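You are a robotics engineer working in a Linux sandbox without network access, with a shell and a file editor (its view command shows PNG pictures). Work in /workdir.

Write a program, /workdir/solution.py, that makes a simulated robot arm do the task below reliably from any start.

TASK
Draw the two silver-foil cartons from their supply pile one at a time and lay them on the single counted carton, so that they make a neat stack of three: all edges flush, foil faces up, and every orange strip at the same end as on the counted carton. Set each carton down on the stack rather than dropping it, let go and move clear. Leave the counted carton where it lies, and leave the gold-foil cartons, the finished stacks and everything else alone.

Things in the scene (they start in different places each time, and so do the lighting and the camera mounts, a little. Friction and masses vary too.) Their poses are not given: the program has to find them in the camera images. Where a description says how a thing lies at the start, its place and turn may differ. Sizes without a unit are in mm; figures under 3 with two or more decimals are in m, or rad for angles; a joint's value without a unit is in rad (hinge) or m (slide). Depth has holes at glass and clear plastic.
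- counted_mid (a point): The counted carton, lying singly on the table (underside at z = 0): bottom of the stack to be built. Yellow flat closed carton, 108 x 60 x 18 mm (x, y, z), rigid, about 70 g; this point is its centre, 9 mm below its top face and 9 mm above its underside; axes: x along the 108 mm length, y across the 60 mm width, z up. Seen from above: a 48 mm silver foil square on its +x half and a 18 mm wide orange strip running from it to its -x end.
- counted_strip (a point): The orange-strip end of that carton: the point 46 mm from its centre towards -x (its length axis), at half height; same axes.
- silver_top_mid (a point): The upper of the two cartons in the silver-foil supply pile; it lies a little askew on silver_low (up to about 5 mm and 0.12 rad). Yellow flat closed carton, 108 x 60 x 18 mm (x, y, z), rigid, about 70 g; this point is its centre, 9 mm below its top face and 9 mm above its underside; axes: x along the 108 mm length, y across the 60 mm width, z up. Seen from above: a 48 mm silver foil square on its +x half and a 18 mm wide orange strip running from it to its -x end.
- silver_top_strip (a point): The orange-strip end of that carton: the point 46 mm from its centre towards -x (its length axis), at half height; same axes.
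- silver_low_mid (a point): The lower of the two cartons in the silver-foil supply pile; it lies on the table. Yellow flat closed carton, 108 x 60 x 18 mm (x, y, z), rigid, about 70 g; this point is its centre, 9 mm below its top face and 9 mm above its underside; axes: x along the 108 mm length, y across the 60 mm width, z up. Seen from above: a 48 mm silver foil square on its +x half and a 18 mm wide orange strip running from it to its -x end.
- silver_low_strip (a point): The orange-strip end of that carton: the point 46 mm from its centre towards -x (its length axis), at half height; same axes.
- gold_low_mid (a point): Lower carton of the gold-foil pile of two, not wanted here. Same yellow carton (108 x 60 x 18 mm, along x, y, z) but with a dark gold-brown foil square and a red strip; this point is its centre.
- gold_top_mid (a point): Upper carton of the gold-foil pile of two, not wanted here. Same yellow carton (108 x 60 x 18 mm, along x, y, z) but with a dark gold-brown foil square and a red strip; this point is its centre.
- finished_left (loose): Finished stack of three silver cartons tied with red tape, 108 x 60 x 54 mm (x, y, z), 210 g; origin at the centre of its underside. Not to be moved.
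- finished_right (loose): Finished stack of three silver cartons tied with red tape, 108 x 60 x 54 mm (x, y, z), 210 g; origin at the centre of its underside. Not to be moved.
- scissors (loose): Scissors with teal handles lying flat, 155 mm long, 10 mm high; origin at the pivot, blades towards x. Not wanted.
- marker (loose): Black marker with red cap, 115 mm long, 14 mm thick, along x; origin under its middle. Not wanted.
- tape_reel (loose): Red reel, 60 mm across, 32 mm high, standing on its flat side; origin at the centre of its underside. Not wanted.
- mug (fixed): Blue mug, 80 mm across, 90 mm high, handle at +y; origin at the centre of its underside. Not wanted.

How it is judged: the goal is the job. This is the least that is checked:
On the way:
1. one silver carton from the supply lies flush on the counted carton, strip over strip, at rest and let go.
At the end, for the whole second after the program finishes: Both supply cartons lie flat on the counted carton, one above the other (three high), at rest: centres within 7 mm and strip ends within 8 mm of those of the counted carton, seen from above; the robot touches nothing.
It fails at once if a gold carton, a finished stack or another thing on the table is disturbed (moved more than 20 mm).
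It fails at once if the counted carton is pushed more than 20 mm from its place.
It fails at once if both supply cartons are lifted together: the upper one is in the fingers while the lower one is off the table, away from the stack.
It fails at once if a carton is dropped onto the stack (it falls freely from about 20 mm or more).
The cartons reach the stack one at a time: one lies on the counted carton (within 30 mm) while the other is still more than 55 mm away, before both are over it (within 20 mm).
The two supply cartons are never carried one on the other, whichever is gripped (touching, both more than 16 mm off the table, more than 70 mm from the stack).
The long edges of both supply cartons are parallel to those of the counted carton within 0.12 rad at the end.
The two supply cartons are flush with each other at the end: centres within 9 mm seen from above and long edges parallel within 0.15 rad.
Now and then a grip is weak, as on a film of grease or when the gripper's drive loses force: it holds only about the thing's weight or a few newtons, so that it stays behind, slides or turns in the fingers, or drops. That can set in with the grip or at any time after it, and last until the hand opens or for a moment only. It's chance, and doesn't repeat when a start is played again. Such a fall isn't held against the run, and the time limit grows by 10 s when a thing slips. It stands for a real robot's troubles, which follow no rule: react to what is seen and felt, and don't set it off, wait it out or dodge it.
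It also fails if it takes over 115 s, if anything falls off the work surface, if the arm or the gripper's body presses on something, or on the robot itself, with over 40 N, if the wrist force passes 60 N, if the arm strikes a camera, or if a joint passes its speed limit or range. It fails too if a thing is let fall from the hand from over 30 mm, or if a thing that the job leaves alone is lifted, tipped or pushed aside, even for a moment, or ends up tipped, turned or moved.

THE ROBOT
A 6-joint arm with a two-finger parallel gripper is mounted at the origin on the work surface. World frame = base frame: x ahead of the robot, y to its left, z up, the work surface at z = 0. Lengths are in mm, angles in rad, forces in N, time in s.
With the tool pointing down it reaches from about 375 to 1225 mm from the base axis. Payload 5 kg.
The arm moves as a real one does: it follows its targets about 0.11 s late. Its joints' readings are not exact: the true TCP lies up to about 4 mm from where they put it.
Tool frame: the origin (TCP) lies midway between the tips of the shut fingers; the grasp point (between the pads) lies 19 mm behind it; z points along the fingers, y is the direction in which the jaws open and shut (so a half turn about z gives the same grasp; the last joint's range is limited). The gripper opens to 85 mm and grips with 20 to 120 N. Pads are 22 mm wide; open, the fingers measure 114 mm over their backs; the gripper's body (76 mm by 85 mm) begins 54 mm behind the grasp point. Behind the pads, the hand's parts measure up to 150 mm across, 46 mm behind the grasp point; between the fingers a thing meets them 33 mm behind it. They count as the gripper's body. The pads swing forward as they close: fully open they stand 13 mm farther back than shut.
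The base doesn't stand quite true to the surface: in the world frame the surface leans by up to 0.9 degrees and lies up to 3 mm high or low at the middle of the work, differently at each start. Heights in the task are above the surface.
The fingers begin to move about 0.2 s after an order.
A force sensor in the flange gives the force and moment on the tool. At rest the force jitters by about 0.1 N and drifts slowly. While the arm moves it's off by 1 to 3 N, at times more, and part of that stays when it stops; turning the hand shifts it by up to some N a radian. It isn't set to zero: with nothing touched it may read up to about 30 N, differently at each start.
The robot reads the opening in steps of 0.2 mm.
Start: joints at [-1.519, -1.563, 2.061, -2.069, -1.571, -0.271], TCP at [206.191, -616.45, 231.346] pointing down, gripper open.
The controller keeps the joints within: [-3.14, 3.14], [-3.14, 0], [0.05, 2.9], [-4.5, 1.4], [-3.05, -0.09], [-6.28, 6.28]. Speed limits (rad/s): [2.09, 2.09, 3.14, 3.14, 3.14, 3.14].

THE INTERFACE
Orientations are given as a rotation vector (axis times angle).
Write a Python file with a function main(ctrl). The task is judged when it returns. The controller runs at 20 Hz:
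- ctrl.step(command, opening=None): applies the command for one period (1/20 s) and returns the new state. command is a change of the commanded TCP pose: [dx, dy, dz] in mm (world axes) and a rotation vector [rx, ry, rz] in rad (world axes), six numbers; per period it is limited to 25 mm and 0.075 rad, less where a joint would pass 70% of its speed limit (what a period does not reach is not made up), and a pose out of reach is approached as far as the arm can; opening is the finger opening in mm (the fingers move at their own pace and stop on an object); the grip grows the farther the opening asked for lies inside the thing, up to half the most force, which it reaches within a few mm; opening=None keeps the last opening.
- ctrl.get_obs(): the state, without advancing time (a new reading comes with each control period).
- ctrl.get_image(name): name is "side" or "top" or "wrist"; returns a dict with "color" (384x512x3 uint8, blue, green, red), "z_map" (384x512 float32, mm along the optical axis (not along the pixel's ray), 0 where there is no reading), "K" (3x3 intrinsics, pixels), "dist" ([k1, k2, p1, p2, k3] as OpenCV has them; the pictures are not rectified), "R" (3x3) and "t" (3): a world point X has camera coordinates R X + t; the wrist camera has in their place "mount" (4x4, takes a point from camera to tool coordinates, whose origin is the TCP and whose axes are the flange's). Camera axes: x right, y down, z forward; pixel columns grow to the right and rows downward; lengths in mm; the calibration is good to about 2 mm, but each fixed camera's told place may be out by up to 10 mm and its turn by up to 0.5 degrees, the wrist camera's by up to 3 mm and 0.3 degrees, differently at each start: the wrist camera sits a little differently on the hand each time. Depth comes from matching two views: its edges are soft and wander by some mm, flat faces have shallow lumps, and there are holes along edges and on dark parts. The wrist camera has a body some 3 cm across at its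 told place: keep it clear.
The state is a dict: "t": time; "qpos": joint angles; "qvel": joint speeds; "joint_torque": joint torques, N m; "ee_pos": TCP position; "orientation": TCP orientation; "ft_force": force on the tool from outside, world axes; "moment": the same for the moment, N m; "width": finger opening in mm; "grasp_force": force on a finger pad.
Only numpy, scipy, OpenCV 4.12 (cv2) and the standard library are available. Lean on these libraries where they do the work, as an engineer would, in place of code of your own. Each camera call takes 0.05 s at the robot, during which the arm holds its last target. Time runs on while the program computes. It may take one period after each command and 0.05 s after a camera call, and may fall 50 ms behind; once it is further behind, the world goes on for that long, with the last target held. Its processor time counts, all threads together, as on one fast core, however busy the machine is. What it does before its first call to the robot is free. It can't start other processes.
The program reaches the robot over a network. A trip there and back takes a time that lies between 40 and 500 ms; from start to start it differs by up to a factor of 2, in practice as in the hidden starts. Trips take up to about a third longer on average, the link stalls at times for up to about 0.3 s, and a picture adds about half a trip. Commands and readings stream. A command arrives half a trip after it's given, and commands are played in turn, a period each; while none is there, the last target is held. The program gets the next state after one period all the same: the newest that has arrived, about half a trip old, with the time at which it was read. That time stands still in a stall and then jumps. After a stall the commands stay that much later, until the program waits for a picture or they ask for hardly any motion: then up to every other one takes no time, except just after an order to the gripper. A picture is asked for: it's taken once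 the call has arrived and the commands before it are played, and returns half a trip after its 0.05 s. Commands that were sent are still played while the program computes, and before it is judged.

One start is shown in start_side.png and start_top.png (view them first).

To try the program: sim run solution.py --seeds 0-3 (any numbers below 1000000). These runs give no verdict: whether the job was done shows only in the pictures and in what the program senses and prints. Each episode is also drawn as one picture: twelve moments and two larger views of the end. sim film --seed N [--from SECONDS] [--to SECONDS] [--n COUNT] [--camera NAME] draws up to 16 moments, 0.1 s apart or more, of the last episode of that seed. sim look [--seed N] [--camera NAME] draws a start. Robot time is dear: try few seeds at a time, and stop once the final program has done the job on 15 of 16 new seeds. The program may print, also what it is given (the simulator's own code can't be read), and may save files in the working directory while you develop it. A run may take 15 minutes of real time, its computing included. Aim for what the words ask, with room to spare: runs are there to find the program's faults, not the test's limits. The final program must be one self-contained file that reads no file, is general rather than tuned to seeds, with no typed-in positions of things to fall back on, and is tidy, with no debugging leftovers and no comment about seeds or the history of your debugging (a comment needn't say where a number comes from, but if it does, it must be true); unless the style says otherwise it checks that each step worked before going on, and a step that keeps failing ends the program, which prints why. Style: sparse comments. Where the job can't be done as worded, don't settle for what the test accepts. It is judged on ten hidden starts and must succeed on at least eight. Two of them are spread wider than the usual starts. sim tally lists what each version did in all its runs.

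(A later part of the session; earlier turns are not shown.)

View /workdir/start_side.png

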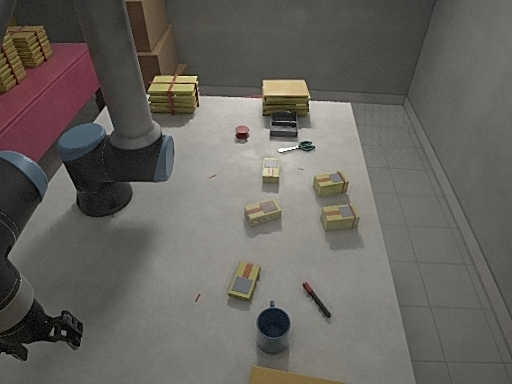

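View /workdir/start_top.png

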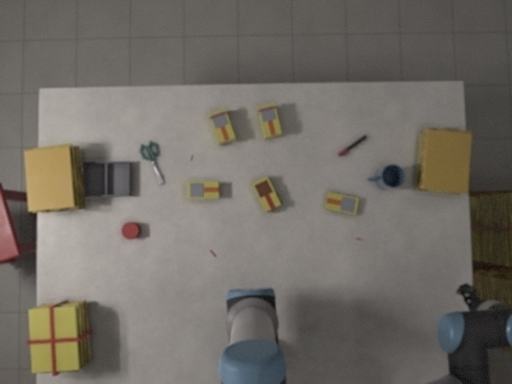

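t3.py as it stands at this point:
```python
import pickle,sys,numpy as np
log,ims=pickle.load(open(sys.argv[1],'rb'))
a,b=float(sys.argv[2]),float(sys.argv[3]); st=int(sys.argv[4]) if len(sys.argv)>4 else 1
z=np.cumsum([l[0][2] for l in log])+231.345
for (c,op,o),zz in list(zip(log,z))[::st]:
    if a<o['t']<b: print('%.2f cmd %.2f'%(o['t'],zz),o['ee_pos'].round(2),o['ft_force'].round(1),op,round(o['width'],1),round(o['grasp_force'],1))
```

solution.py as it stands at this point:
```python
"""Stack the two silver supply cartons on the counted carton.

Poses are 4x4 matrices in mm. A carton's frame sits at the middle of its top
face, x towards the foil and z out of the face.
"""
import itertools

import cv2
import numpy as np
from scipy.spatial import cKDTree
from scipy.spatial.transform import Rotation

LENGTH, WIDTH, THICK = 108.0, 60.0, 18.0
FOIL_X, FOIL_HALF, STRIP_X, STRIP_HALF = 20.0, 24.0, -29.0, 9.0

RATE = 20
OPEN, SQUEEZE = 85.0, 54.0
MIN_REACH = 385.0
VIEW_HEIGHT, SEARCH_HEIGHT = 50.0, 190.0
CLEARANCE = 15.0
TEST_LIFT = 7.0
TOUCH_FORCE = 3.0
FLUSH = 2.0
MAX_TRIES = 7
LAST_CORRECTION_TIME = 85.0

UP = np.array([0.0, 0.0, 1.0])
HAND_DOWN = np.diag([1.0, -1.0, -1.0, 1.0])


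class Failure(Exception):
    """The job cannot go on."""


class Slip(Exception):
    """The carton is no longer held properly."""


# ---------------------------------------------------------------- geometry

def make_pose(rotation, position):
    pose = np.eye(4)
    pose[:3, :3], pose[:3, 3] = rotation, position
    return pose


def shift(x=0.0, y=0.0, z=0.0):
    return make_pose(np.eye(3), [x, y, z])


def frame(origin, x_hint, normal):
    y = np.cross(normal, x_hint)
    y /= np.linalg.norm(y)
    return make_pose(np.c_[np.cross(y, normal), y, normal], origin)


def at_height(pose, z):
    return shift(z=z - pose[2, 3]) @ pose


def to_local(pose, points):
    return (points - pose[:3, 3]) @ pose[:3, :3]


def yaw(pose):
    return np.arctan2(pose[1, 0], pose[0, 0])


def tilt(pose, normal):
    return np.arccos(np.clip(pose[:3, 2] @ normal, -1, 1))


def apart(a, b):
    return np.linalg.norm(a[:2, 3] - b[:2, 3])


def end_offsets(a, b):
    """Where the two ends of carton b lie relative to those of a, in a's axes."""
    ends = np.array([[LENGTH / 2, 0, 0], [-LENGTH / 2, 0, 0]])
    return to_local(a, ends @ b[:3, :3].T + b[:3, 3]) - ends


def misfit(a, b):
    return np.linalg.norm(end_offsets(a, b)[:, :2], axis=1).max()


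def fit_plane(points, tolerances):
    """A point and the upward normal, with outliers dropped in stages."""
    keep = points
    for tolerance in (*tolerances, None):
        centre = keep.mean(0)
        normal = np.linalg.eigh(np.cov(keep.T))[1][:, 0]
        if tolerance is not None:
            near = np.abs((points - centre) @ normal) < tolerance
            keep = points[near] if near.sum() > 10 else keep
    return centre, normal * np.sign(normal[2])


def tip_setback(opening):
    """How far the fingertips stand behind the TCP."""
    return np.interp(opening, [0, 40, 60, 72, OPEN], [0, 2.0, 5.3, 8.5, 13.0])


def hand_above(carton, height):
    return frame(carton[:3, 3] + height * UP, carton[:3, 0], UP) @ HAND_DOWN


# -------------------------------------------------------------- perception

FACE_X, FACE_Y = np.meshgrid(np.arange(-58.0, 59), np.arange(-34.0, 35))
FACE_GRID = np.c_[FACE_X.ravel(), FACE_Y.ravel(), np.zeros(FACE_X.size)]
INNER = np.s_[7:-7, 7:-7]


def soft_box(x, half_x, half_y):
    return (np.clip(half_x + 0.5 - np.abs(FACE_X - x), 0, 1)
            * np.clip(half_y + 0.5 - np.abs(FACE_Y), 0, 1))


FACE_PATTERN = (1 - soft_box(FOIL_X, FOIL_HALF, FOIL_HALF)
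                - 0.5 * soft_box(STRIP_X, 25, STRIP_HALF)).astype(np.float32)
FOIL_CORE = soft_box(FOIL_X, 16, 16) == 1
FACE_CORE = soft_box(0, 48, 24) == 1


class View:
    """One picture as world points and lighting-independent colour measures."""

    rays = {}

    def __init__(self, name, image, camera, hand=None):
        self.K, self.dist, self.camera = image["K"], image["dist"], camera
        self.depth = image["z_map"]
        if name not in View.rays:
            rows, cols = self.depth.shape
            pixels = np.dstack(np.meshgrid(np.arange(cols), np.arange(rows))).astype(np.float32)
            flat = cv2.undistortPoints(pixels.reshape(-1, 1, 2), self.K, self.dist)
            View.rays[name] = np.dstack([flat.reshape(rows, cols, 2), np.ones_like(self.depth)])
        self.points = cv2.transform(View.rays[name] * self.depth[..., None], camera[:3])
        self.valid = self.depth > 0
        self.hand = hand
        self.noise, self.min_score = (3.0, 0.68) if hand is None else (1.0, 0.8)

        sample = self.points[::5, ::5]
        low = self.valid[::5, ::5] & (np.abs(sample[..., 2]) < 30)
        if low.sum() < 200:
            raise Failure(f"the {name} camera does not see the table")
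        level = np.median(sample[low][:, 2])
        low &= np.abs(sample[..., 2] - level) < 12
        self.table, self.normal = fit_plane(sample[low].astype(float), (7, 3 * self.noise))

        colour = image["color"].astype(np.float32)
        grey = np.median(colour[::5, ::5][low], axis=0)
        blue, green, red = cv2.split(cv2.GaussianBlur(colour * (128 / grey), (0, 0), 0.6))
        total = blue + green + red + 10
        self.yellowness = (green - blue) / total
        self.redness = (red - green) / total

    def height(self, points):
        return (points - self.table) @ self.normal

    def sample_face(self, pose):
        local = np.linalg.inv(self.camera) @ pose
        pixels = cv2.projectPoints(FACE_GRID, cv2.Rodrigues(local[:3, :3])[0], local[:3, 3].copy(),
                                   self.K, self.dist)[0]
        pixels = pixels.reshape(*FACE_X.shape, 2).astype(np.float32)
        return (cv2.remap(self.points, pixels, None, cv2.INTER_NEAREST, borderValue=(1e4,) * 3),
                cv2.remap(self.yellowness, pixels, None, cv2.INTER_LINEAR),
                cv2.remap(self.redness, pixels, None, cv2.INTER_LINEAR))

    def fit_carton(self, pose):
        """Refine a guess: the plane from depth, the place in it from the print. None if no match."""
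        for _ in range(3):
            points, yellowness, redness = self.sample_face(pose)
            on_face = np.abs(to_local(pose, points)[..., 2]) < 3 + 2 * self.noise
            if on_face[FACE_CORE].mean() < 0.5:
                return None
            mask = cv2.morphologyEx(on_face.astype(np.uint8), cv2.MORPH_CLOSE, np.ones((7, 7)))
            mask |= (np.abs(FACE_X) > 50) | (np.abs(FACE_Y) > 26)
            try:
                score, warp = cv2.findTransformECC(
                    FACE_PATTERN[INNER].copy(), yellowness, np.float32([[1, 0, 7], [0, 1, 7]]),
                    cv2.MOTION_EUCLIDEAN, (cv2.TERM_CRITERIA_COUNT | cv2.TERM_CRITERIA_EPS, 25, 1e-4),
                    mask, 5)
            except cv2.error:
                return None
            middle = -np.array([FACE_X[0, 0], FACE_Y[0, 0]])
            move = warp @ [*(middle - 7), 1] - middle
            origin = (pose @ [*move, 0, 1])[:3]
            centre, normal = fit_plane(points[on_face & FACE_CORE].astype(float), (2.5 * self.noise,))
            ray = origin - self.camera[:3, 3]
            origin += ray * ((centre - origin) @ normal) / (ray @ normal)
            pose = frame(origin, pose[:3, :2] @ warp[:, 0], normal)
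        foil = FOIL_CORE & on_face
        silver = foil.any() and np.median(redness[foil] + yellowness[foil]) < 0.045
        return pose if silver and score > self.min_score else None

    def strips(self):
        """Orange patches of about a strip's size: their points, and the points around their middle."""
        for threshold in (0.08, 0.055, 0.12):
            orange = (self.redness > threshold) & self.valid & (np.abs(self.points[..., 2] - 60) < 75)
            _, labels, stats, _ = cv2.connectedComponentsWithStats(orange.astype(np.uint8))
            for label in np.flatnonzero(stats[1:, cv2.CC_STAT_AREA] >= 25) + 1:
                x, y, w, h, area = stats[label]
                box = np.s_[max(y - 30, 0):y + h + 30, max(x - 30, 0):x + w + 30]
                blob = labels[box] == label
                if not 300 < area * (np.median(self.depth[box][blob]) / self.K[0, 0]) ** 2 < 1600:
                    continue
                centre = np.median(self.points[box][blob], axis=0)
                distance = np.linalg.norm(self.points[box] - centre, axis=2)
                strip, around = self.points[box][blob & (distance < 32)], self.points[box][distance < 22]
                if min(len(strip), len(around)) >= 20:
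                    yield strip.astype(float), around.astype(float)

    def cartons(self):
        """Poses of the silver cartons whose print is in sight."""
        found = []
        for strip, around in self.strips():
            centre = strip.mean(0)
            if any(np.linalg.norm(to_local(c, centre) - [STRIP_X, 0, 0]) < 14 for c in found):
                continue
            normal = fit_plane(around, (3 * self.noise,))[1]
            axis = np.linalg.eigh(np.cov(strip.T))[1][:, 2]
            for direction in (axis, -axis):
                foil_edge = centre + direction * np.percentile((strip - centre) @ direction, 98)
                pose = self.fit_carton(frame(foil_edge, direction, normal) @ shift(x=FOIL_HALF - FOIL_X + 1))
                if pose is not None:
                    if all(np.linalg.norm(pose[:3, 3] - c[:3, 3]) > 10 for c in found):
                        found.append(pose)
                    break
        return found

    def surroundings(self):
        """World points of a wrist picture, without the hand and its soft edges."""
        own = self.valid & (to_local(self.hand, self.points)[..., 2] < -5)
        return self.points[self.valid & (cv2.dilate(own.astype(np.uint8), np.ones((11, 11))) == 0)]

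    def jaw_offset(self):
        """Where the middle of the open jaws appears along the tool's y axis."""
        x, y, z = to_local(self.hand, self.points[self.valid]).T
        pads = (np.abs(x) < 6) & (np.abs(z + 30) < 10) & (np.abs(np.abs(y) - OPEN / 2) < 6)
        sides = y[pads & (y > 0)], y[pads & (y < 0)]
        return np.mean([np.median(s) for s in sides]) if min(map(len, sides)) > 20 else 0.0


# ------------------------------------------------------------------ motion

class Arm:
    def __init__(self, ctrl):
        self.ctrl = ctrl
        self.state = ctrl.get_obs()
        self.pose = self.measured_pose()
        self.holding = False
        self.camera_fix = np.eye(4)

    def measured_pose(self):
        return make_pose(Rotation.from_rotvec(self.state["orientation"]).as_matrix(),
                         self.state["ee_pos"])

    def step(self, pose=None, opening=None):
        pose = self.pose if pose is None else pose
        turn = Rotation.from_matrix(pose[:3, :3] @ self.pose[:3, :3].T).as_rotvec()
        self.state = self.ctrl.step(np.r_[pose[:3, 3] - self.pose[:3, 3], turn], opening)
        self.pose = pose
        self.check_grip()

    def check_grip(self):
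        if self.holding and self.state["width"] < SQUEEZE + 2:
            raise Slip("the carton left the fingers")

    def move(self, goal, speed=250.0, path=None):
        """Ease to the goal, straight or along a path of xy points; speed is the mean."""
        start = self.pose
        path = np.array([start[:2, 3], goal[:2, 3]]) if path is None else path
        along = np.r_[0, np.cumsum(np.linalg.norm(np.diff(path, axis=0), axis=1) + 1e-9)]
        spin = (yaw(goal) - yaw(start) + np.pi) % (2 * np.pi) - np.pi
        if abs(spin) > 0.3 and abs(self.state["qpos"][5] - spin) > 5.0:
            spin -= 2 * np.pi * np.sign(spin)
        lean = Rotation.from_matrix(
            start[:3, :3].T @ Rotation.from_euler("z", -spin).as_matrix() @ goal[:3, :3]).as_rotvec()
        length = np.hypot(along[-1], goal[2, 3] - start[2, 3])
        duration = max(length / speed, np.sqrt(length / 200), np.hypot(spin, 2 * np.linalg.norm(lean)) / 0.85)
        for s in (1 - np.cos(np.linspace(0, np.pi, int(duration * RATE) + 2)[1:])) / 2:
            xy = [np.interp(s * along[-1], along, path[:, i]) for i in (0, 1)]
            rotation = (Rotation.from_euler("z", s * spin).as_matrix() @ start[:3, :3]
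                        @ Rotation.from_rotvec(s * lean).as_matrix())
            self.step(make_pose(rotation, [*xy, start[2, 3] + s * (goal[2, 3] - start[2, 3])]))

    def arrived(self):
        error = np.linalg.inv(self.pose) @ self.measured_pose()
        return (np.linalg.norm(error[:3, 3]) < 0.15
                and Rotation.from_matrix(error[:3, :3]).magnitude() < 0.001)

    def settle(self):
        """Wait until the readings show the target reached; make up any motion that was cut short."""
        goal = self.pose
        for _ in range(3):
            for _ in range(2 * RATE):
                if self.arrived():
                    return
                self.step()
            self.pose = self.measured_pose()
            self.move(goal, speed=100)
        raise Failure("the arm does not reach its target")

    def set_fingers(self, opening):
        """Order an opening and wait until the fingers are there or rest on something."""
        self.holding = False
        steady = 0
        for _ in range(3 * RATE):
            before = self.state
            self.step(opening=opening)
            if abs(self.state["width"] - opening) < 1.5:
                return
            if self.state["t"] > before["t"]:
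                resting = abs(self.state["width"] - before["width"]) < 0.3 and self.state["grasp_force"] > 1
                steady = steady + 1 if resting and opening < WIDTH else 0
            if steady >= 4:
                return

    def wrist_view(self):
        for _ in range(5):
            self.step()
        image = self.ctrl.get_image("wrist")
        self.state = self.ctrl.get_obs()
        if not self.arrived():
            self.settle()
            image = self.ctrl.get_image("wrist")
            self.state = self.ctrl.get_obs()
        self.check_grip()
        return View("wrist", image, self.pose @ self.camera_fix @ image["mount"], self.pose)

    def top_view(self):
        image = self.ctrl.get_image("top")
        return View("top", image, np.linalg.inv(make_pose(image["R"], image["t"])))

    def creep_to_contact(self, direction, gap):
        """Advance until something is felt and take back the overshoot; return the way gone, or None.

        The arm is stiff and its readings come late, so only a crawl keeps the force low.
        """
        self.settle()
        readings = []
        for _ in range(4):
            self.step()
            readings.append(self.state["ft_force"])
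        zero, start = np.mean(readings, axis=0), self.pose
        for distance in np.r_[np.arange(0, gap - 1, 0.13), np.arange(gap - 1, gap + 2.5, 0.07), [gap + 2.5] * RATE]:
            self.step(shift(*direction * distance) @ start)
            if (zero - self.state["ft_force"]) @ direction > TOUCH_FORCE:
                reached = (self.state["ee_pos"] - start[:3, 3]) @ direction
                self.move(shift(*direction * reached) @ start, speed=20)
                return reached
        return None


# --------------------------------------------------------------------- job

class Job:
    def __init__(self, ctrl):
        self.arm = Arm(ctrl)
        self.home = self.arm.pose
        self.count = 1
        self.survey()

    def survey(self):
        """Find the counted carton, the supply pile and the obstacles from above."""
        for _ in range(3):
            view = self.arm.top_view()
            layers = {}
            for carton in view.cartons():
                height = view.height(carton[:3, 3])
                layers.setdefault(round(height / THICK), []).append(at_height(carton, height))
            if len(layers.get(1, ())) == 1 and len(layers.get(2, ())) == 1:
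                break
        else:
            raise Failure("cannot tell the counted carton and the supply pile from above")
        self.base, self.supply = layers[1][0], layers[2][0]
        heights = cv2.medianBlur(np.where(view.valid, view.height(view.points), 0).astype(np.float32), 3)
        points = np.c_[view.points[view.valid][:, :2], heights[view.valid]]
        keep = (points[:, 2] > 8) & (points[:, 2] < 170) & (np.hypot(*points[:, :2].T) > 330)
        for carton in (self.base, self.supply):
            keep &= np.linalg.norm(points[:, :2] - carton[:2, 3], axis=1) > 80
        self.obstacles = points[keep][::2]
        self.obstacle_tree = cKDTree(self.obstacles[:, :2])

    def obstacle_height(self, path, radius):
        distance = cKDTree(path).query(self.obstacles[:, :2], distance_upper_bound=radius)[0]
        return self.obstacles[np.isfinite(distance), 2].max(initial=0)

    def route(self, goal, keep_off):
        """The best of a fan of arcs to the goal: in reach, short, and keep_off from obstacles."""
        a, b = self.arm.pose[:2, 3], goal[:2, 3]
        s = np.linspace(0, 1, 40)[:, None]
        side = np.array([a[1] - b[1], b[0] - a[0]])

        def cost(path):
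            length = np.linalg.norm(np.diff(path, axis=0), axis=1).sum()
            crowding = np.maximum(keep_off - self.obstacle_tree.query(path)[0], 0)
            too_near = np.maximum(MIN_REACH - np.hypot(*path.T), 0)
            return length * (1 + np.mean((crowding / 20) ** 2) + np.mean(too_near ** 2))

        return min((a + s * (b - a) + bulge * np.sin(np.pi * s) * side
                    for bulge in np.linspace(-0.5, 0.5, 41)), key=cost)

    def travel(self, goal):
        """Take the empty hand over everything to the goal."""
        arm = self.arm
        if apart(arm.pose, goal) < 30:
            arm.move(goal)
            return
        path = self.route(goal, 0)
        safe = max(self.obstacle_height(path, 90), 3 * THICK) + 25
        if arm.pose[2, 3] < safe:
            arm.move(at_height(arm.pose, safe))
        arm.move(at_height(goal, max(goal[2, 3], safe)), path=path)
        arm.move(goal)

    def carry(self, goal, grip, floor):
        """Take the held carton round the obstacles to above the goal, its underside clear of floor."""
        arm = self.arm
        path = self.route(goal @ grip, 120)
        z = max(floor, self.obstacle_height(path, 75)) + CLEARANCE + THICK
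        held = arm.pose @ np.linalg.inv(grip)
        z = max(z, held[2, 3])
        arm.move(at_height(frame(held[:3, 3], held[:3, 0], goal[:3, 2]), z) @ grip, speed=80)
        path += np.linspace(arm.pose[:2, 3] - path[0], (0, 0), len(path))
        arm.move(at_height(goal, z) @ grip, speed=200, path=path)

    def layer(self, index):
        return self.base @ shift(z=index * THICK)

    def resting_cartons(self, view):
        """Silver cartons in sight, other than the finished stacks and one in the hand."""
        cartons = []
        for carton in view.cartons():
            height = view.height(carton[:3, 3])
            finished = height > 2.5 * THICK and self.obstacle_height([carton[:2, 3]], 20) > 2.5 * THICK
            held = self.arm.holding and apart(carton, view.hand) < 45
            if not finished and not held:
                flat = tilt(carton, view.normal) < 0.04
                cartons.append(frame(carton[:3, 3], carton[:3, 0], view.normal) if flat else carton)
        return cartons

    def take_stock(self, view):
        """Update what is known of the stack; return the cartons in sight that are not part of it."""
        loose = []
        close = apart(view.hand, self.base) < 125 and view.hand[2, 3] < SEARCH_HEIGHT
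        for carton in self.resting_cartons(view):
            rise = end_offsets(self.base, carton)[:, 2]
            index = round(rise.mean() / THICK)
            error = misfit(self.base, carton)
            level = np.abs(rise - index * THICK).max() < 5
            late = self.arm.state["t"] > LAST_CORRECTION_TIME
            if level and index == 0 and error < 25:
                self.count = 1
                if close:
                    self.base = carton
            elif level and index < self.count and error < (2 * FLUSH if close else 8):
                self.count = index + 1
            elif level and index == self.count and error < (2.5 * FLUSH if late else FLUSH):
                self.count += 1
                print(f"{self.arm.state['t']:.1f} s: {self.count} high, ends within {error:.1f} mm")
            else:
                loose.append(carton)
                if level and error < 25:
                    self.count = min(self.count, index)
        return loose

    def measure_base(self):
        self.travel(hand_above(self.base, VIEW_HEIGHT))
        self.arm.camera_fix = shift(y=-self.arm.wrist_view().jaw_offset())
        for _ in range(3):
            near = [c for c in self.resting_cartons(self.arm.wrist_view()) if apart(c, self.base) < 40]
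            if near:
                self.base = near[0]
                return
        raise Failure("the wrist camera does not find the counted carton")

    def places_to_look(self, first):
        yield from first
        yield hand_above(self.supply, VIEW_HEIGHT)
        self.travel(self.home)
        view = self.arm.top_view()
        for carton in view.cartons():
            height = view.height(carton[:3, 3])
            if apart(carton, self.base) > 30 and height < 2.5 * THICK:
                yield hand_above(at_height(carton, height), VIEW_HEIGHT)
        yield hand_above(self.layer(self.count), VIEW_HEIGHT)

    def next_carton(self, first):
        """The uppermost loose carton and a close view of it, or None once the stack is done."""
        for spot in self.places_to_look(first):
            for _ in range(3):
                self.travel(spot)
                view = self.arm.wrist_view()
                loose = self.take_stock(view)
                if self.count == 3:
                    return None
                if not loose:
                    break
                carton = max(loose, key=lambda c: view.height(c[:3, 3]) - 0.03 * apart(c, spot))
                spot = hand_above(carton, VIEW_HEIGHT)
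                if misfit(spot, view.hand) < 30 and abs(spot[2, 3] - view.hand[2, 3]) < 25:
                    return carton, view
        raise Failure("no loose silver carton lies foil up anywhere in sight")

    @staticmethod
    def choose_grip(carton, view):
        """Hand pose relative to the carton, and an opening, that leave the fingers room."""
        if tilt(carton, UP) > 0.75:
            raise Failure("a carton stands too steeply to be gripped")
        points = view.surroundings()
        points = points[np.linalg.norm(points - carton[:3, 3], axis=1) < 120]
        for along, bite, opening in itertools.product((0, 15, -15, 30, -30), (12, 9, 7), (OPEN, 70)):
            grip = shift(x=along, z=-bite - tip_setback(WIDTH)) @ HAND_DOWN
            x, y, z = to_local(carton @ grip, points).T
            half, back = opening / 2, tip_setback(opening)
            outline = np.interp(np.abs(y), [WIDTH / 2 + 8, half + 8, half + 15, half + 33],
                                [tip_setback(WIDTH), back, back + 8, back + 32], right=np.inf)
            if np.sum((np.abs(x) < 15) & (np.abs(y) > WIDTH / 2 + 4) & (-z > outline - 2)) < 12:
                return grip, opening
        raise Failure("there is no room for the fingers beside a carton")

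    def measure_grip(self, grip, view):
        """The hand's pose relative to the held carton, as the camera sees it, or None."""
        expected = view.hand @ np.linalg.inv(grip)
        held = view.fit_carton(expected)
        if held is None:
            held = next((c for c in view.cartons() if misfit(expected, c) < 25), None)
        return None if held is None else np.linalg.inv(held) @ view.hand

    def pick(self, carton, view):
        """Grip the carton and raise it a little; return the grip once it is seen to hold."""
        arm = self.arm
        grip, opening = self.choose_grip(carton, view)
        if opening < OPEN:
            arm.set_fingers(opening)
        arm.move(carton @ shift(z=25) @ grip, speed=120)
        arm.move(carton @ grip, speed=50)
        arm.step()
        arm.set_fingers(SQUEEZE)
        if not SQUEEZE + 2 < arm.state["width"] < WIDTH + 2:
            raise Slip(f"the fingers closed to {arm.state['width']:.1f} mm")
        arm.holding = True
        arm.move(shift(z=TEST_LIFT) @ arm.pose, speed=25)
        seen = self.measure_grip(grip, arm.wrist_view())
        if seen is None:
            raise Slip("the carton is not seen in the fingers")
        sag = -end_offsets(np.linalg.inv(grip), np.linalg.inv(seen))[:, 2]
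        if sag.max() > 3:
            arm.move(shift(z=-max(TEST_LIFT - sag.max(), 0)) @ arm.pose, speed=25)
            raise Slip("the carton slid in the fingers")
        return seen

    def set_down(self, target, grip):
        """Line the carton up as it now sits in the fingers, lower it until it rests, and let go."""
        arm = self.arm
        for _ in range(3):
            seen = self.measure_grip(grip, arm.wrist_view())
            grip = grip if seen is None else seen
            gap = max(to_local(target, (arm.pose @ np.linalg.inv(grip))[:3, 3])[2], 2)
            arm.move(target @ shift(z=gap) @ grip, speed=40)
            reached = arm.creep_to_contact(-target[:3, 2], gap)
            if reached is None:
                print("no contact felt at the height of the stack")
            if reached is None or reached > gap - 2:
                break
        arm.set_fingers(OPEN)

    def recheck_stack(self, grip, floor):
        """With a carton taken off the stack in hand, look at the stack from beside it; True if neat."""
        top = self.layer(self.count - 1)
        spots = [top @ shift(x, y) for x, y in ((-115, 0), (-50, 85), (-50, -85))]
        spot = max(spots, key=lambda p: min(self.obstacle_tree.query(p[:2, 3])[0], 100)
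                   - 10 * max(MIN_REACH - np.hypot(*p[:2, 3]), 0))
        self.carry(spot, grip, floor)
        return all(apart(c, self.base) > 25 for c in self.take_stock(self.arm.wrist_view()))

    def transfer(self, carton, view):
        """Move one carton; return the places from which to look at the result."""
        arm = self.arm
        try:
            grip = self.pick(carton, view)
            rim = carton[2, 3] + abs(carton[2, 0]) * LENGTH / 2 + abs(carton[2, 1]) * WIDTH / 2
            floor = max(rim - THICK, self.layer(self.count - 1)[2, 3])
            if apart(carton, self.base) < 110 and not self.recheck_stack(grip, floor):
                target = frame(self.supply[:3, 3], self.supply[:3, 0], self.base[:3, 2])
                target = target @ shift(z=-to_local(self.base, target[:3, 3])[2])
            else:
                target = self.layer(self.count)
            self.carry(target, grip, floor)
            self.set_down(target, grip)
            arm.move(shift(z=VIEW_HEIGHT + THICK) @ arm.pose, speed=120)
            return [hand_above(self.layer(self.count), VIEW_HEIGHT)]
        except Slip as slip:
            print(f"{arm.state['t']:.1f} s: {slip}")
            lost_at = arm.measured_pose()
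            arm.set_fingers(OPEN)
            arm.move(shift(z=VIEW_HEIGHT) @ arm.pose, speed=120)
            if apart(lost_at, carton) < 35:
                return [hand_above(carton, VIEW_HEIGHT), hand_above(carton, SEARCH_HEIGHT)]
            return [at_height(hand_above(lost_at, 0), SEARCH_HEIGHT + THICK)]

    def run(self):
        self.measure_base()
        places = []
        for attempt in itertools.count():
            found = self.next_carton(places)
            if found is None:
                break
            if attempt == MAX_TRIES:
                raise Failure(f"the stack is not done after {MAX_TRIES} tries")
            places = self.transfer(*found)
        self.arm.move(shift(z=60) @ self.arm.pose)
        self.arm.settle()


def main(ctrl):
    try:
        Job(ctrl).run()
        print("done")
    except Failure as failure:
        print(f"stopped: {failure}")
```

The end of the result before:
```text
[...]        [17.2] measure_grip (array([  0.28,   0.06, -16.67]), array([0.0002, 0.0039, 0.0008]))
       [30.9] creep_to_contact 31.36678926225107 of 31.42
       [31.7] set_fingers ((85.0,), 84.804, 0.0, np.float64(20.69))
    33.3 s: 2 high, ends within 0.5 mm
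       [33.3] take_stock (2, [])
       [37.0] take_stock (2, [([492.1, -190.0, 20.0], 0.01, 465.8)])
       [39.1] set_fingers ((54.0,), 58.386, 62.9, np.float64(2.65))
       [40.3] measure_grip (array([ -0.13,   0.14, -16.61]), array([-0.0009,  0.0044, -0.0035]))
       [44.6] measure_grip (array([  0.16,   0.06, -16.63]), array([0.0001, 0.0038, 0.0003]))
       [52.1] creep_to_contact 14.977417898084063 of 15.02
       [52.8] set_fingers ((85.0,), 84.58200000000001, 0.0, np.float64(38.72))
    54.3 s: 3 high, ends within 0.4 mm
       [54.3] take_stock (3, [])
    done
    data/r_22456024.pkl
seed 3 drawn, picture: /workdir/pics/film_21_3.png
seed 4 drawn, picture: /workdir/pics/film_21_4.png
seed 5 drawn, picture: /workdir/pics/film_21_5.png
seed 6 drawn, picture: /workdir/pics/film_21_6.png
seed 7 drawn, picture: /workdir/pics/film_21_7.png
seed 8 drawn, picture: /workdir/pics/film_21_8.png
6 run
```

```bash
cd /workdir; python3 t3.py data/r_22393082.pkl 31.9 33.6 2; cat > t4.py <<'E'
import pickle,sys,numpy as np,cv2
out=[]
for f in sys.argv[1:]:
    log,ims=pickle.load(open(f,'rb'));im=ims[0][1];c=cv2.resize(im['color'],None,fx=2,fy=2)
    for cmd,op,o in log:
        p=o['ee_pos'].copy();p[2]=30
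        uv=cv2.projectPoints(p[None],cv2.Rodrigues(im['R'])[0],im['t'],im['K'],im['dist'])[0].ravel()*2
        cv2.circle(c,tuple(uv.astype(int)),1,(0,0,255) if o['width']<62 else (255,0,0),-1)
    out.append(c[150:550,250:800])
while len(out)%3: out.append(out[0]*0)
cv2.imwrite('o.png',np.vstack([np.hstack(out[i:i+3]) for i in range(0,len(out),3)]))
E
python3 t4.py data/r_{22383596,22387458,22393082,22386544,22439448,22456024}.pkl
```

View /workdir/o.png

```text
31.93 cmd 3.15 [632.11 237.04   3.14] [  4.8 -18.8  -2.6] 54.0 84.4 0.0
32.04 cmd 3.15 [632.13 237.05   3.15] [  4.8 -18.8  -2.4] 54.0 69.3 0.0
32.12 cmd 3.15 [632.33 237.06   3.35] [  6.2 -19.5   5.5] 54.0 58.4 64.8
32.24 cmd 3.15 [632.64 237.1    3.59] [  5.  -18.5   4. ] 54.0 58.4 65.7
32.33 cmd 3.15 [632.55 237.09   3.51] [  4.9 -18.8   2.5] 54.0 58.4 65.6
32.43 cmd 4.90 [632.15 237.05   3.19] [  4.6 -18.9  -2. ] None 59.9 3.3
32.54 cmd 8.40 [632.15 237.05   3.17] [  4.5 -19.   -2. ] None 59.9 2.0
32.64 cmd 10.15 [632.14 237.05   3.2 ] [  4.6 -18.8  -2.7] None 59.9 1.9
32.73 cmd 10.15 [632.04 237.03   4.1 ] [  4.8 -18.8  -3.7] None 59.9 1.9
32.83 cmd 10.15 [632.06 237.03   6.84] [  5.8 -18.9  -3.4] None 59.9 1.7
33.35 cmd 10.15 [632.14 237.05  10.15] [  5.3 -18.3  -3.3] None 59.9 2.0
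33.45 cmd 10.15 [632.14 237.05  10.15] [  5.3 -18.4  -3.3] 85.0 59.9 2.0
33.55 cmd 10.15 [632.14 237.05  10.16] [  5.3 -18.7  -3.3] 85.0 59.9 2.0
```

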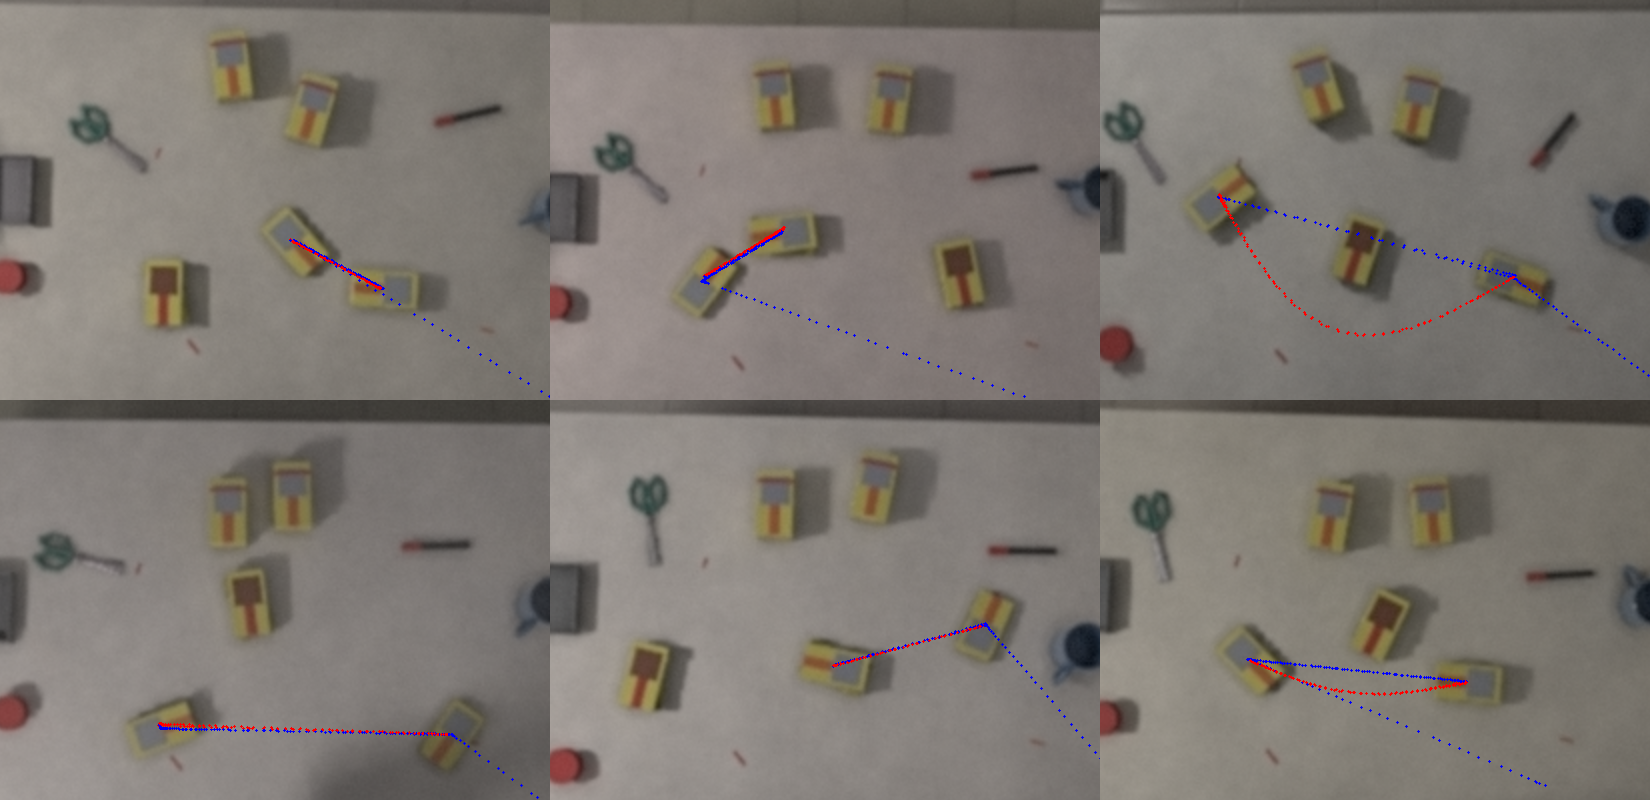

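```bash
cd /workdir; cat > t5.py <<'E'
import pickle,sys,glob,numpy as np,cv2
from solution import *
class C:
    def __init__(s,im): s.im=im
    def get_obs(s): return {'orientation':np.array([2.549,-1.8355,0]),'ee_pos':np.array([206,-616,231.])}
    def get_image(s,n): return s.im
out=[]
for f in sorted(glob.glob('data/p0*')):
    j=Job(C(pickle.load(open(f,'rb'))['top'])); j.arm.pose=hand_above(j.supply,0)
    c=np.full((350,500,3),255,np.uint8); px=lambda p:(int(250-p[1]/2.4),int(440-p[0]/2.4))
    for p in j.obstacles: cv2.circle(c,px(p),1,(0,0,0) if p[2]>15 else (0,160,0),-1)
    for p in j.route(j.base,120): cv2.circle(c,px(p),2,(0,0,255),-1)
    cv2.circle(c,px((0,0)),int(375/2.4),(255,0,0)); out.append(c)
cv2.imwrite('o.png',np.vstack([np.hstack(out[i:i+4]) for i in range(0,12,4)]))
E
python3 t5.py
```

View /workdir/o.png

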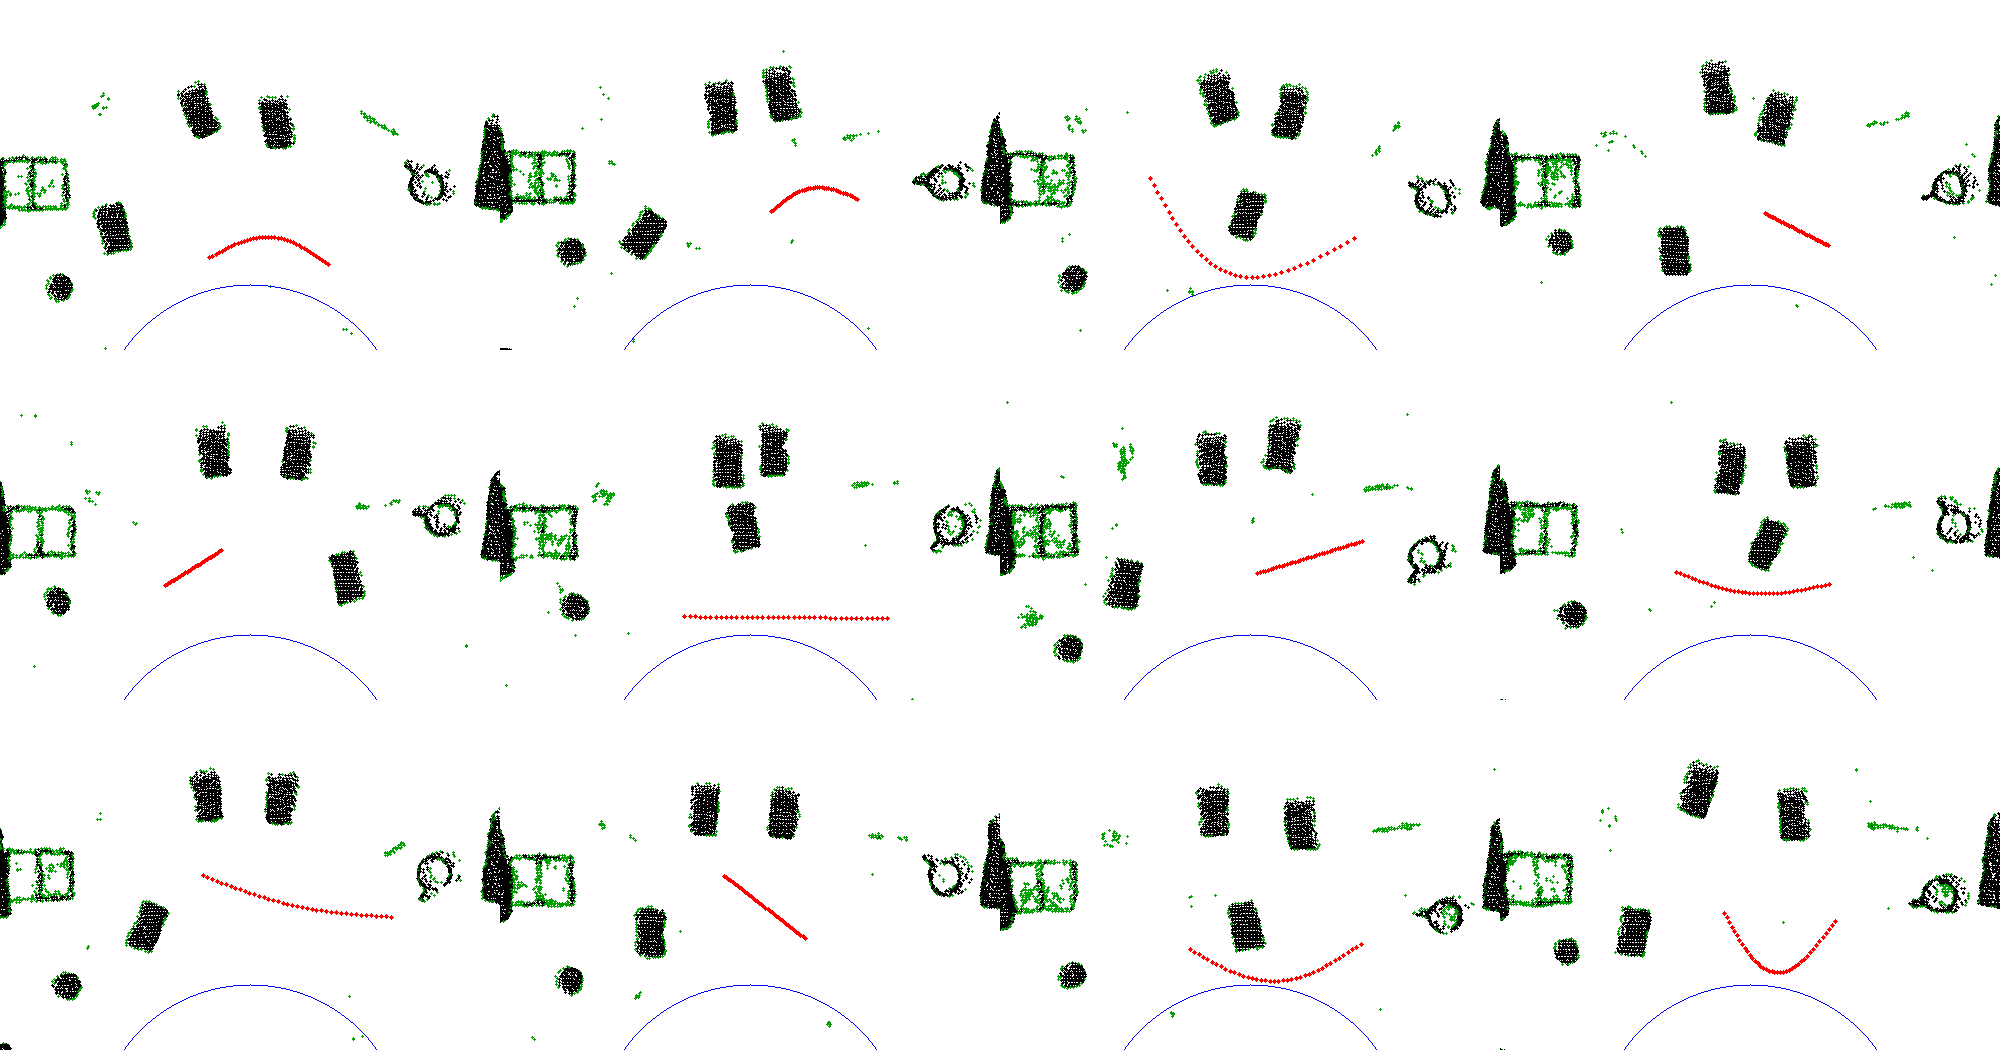

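```bash
cd /workdir; python3 - <<'E'
s=open('solution.py').read()
s=s.replace("(points[:, 2] > 8) &","(points[:, 2] > 13) &")
s=s.replace("MIN_REACH = 385.0","MIN_REACH = 395.0")
s=s.replace("TOUCH_FORCE = 3.0","TOUCH_FORCE, FIRM_GRIP = 3.0, 15.0")
s=s.replace('''            gap = max(to_local(target, (arm.pose @ np.linalg.inv(grip))[:3, 3])[2], 2)
''','''            gap = np.clip(to_local(target, (arm.pose @ np.linalg.inv(grip))[:3, 3])[2], 2, CLEARANCE)
''')
s=s.replace('''        if sag.max() > 3:
            arm.move(shift(z=-max(TEST_LIFT - sag.max(), 0)) @ arm.pose, speed=25)
            raise Slip("the carton slid in the fingers")
''','''        if sag.max() > 3 or arm.state["grasp_force"] < FIRM_GRIP:
            arm.creep_to_contact(-UP, max(TEST_LIFT - sag.max() - 2, 1))
            raise Slip("the grip does not hold firmly")
''')
open('solution.py','w').write(s)
E
cat > inj.py <<'E'

def make_inject(count,test):
    st={'n':0}
    def f(job,op):
        if st['n']==0 and job.arm.holding and job.count==count and test(job):
            st['n']=1; print('   INJECT',job.arm.pose[:3,3].round(1)); return 66.
        if 0<st['n']<6:
            st['n']+=1
            if st['n']==6 and op is None: return SQUEEZE
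        return op
    return f
E
mk(){ cat solution.py wrap.py inj.py > $1; echo "INJECT=make_inject($2,lambda j:$3)" >> $1; }
mk devA.py 1 "apart(j.arm.pose,j.base)<75"
mk devB.py 1 "apart(j.arm.pose,j.supply)>20"
mk devC.py 2 "apart(j.arm.pose,j.base)<40"
sim run devA.py --seeds 7; sim run devB.py --seeds 1; sim run devC.py --seeds 4
```

```text
seed 7: ran (21.02 s, 0.39 s of it while the program computed)
  peaks (forces smoothed over 0.04 s; joint_speed as a share of its limit): {'wrist_N': 16.41, 'joint_speed': 0.58}
  printed:
       [8.7] take_stock (1, [([518.1, -18.9, 39.4], 0.02, 345.7)])
       [10.7] set_fingers ((54.0,), 58.386, 62.6, np.float64(22.09))
       [11.9] measure_grip (array([  0.02,   0.02, -16.36]), array([-0.0016,  0.0039, -0.0015]))
       INJECT [ 573.9 -202.2   39. ]
    14.5 s: the carton left the fingers
       [15.3] set_fingers ((85.0,), 84.804, 0.0, np.float64(38.99))
       [17.4] take_stock (1, [([518.5, -21.0, 20.7], 0.01, 337.4), ([594.2, -194.7, 20.2], 0.01, 80.9)])
       [19.5] take_stock (1, [([594.3, -194.1, 20.0], 0.01, 81.6)])
    stopped there is no room for the fingers beside a carton
    data/r_22528215.pkl
seed 7 drawn, picture: /workdir/pics/film_22_7.png
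1 run
seed 1: ran (19.59 s, 0.2 s of it while the program computed)
  peaks (forces smoothed over 0.04 s; joint_speed as a share of its limit): {'wrist_N': 30.87, 'joint_speed': 0.6}
  printed:
       [8.5] take_stock (1, [([430.8, -208.2, 40.5], 0.01, 348.0)])
       [10.6] set_fingers ((54.0,), 58.386, 62.4, np.float64(23.24))
       INJECT [ 430.6 -208.2   23.2]
    stopped the arm does not reach its target
    data/r_22555951.pkl
seed 1 drawn, picture: /workdir/pics/film_23_1.png
1 run
seed 4: ran (58.93 s, 0.23 s of it while the program computed)
  peaks (forces smoothed over 0.04 s; joint_speed as a share of its limit): {'wrist_N': 16.04, 'joint_speed': 0.65}
  printed:
       [9.8] take_stock (1, [([583.0, 64.0, 38.3], 0.01, 257.9)])
       [11.8] set_fingers ((54.0,), 58.608, 65.3, np.float64(20.97))
       [12.8] measure_grip (array([ -0.02,  -0.27, -16.41]), array([ 0.    ,  0.0038, -0.0009]))
       [16.6] measure_grip (array([  0.1 ,  -0.02, -16.42]), array([-0.0006,  0.0035, -0.0023]))
       [24.0] creep_to_contact 15.237281465170028 of 15.00
       [24.7] set_fingers ((85.0,), 84.58200000000001, 0.0, np.float64(21.79))
    26.1 s: 2 high, ends within 0.3 mm
       [26.1] take_stock (2, [])
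       [29.7] take_stock (2, [([580.6, 65.7, 20.3], 0.01, 250.4)])
       [31.7] set_fingers ((54.0,), 58.608, 64.2, np.float64(3.01))
       [32.8] measure_grip (array([ -0.06,  -0.24, -16.32]), array([-0.0009,  0.0025,  0.0008]))
       INJECT [519.1 166.2  55.1]
    36.1 s: the carton left the fingers
       [36.9] set_fingers ((85.0,), 85.02600000000001, 0.0, np.float64(55.12))
       [39.0] take_stock (2, [([514.3, 177.1, 57.3], 0.01, 38.8)])
       [40.5] take_stock (2, [([514.6, 177.4, 56.6], 0.01, 38.5)])
       [42.5] set_fingers ((54.0,), 58.608, 64.4, np.float64(39.29))
       [43.5] measure_grip (array([  0.1 ,  -0.04, -16.39]), array([-0.0011,  0.0023, -0.0005]))
       [45.1] take_stock (2, [])
       [46.7] measure_grip (array([  0.12,  -0.  , -16.38]), array([-0.0013,  0.0031, -0.001 ]))
       [54.2] creep_to_contact 15.172990763545462 of 15.00
       [54.9] set_fingers ((85.0,), 84.804, 0.0, np.float64(39.89))
    56.3 s: 3 high, ends within 0.4 mm
       [56.3] take_stock (3, [])
    done
    data/r_22631392.pkl
seed 4 drawn, picture: /workdir/pics/film_24_4.png
1 run
```

```bash
cd /workdir; python3 t3.py data/r_22555951.pkl 10.3 14.5 2;  python3 t3.py data/r_22555951.pkl 14.5 20 10; python3 - <<'E'
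import pickle,cv2,numpy as np
a=pickle.load(open('data/r_22528215.pkl','rb'))[1]; b=pickle.load(open('data/r_22555951.pkl','rb'))[1];c=pickle.load(open('data/r_22631392.pkl','rb'))[1]
cv2.imwrite('o.png',np.vstack([np.hstack([a[-2][1]['color'],a[-1][1]['color'],b[-1][1]['color']]),np.hstack([c[i][1]['color'] for i in (-5,-4,-3)])]))
E
```

View /workdir/o.png

```text
10.32 cmd 23.24 [ 430.64 -208.23   23.23] [ -0.3 -12.7  -4.9] 54.0 67.5 0.0
10.41 cmd 23.24 [ 431.09 -208.69   23.69] [ -1.7 -10.6   5.2] 54.0 58.4 61.9
10.51 cmd 23.24 [ 431.07 -208.66   23.68] [ -0.8 -11.3   5.8] 54.0 58.4 62.4
10.59 cmd 23.24 [ 431.07 -208.67   23.68] [ -1.  -11.4   5.7] 54.0 58.4 62.4
10.71 cmd 24.99 [ 431.07 -208.67   23.68] [ -0.7 -11.3   5.7] None 58.4 62.4
10.81 cmd 28.49 [ 431.07 -208.66   23.68] [ -1.  -11.5   5.7] None 58.4 62.4
10.92 cmd 30.24 [ 431.07 -208.67   23.68] [ -0.9 -11.4   5.6] 54.0 58.4 62.4
11.01 cmd 30.24 [ 431.05 -208.64   23.75] [  0.4 -13.3  -1.8] None 58.4 63.3
11.07 cmd 30.24 [ 430.68 -208.28   24.16] [ -0.8 -12.2  -6.2] None 58.4 64.2
11.72 cmd 30.24 [ 431.15 -208.74   30.79] [ -1.8 -10.5   9.5] None 57.5 60.6
11.80 cmd 30.24 [ 431.15 -208.75   30.79] [ -1.8 -10.6   9.4] None 57.5 60.6
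11.93 cmd 30.24 [ 431.15 -208.75   30.79] [ -1.8 -10.5   9.5] None 57.5 60.6
12.01 cmd 30.24 [ 431.15 -208.74   30.79] [ -1.8 -10.6   9.6] None 57.5 60.6
12.09 cmd 30.24 [ 431.15 -208.74   30.79] [ -1.7 -10.6   9.5] None 57.5 60.6
12.21 cmd 30.24 [ 431.15 -208.74   30.79] [ -1.9 -10.3   9.5] None 57.5 60.6
12.32 cmd 30.24 [ 431.15 -208.74   30.79] [ -1.8 -10.4   9.5] None 57.5 60.6
12.41 cmd 30.24 [ 431.15 -208.75   30.8 ] [ -1.9 -10.5   9.6] None 57.5 60.6
12.52 cmd 30.24 [ 431.15 -208.74   30.79] [ -1.8 -10.4   9.6] None 57.5 60.6
12.60 cmd 30.24 [ 431.15 -208.74   30.79] [ -1.8 -10.6   9.6] None 57.5 60.6
12.71 cmd 30.24 [ 431.15 -208.74   30.79] [ -1.7 -10.5   9.8] None 57.5 60.6
12.82 cmd 30.24 [ 431.15 -208.74   30.79] [ -1.7 -10.4   9.6] None 57.5 60.6
12.92 cmd 30.24 [ 431.15 -208.75   30.79] [ -2.  -10.5   9.7] None 57.5 60.6
13.01 cmd 30.24 [ 431.15 -208.74   30.79] [ -1.9 -10.6   9.5] None 57.5 60.6
13.11 cmd 30.24 [ 431.15 -208.75   30.8 ] [ -1.8 -10.4   9.6] None 57.5 60.6
13.22 cmd 30.24 [ 431.15 -208.74   30.79] [ -1.6 -10.7   9.7] None 57.5 60.6
13.32 cmd 30.24 [ 431.15 -208.75   30.8 ] [ -1.9 -10.4   9.7] None 57.5 60.6
13.41 cmd 30.24 [ 431.15 -208.75   30.8 ] [ -1.8 -10.6   9.5] None 57.5 60.6
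13.48 cmd 30.24 [ 431.15 -208.75   30.8 ] [ -1.8 -10.6   9.6] None 57.5 60.6
13.62 cmd 30.24 [ 431.15 -208.74   30.8 ] [ -1.8 -10.5   9.4] None 57.5 60.6
13.72 cmd 29.96 [ 431.15 -208.75   30.79] [ -2.  -10.6   9.5] None 57.5 60.6
13.81 cmd 29.68 [ 431.15 -208.75   30.8 ] [ -1.7 -10.5   9.4] None 57.5 60.6
13.92 cmd 29.68 [ 431.15 -208.74   30.79] [ -1.8 -10.3   9.6] None 57.5 60.6
14.00 cmd 29.68 [ 431.15 -208.74   30.79] [ -1.6 -10.4   9.6] None 57.5 60.6
14.12 cmd 29.68 [ 431.09 -208.7    30.71] [ -1.3 -10.7  15.2] None 57.5 61.2
14.21 cmd 29.68 [ 431.08 -208.69   30.67] [ -1.5 -10.3  17.7] None 57.5 61.6
14.32 cmd 29.68 [ 431.08 -208.69   30.67] [ -1.3 -10.3  17.6] None 57.5 61.6
14.39 cmd 29.68 [ 431.08 -208.69   30.67] [ -1.3 -10.4  17.4] None 57.5 61.6
14.62 cmd 29.68 [ 431.08 -208.69   30.67] [ -1.4 -10.4  17.4] None 57.5 61.6
15.12 cmd 29.68 [ 431.08 -208.69   30.67] [ -1.4 -10.4  17.6] None 57.5 61.6
15.62 cmd 29.68 [ 431.08 -208.69   30.67] [ -1.3 -10.4  17.5] None 57.5 61.6
16.12 cmd 29.24 [ 431.08 -208.68   30.67] [ -1.3 -10.5  17.6] None 57.5 61.6
16.60 cmd 29.24 [ 431.02 -208.63   30.59] [ -0.4 -11.2  22.2] None 57.5 62.1
17.12 cmd 29.24 [ 431.01 -208.63   30.58] [ -0.3 -11.3  22.2] None 57.5 62.1
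17.62 cmd 29.24 [ 431.02 -208.63   30.59] [ -0.4 -11.2  22.2] None 57.5 62.1
```

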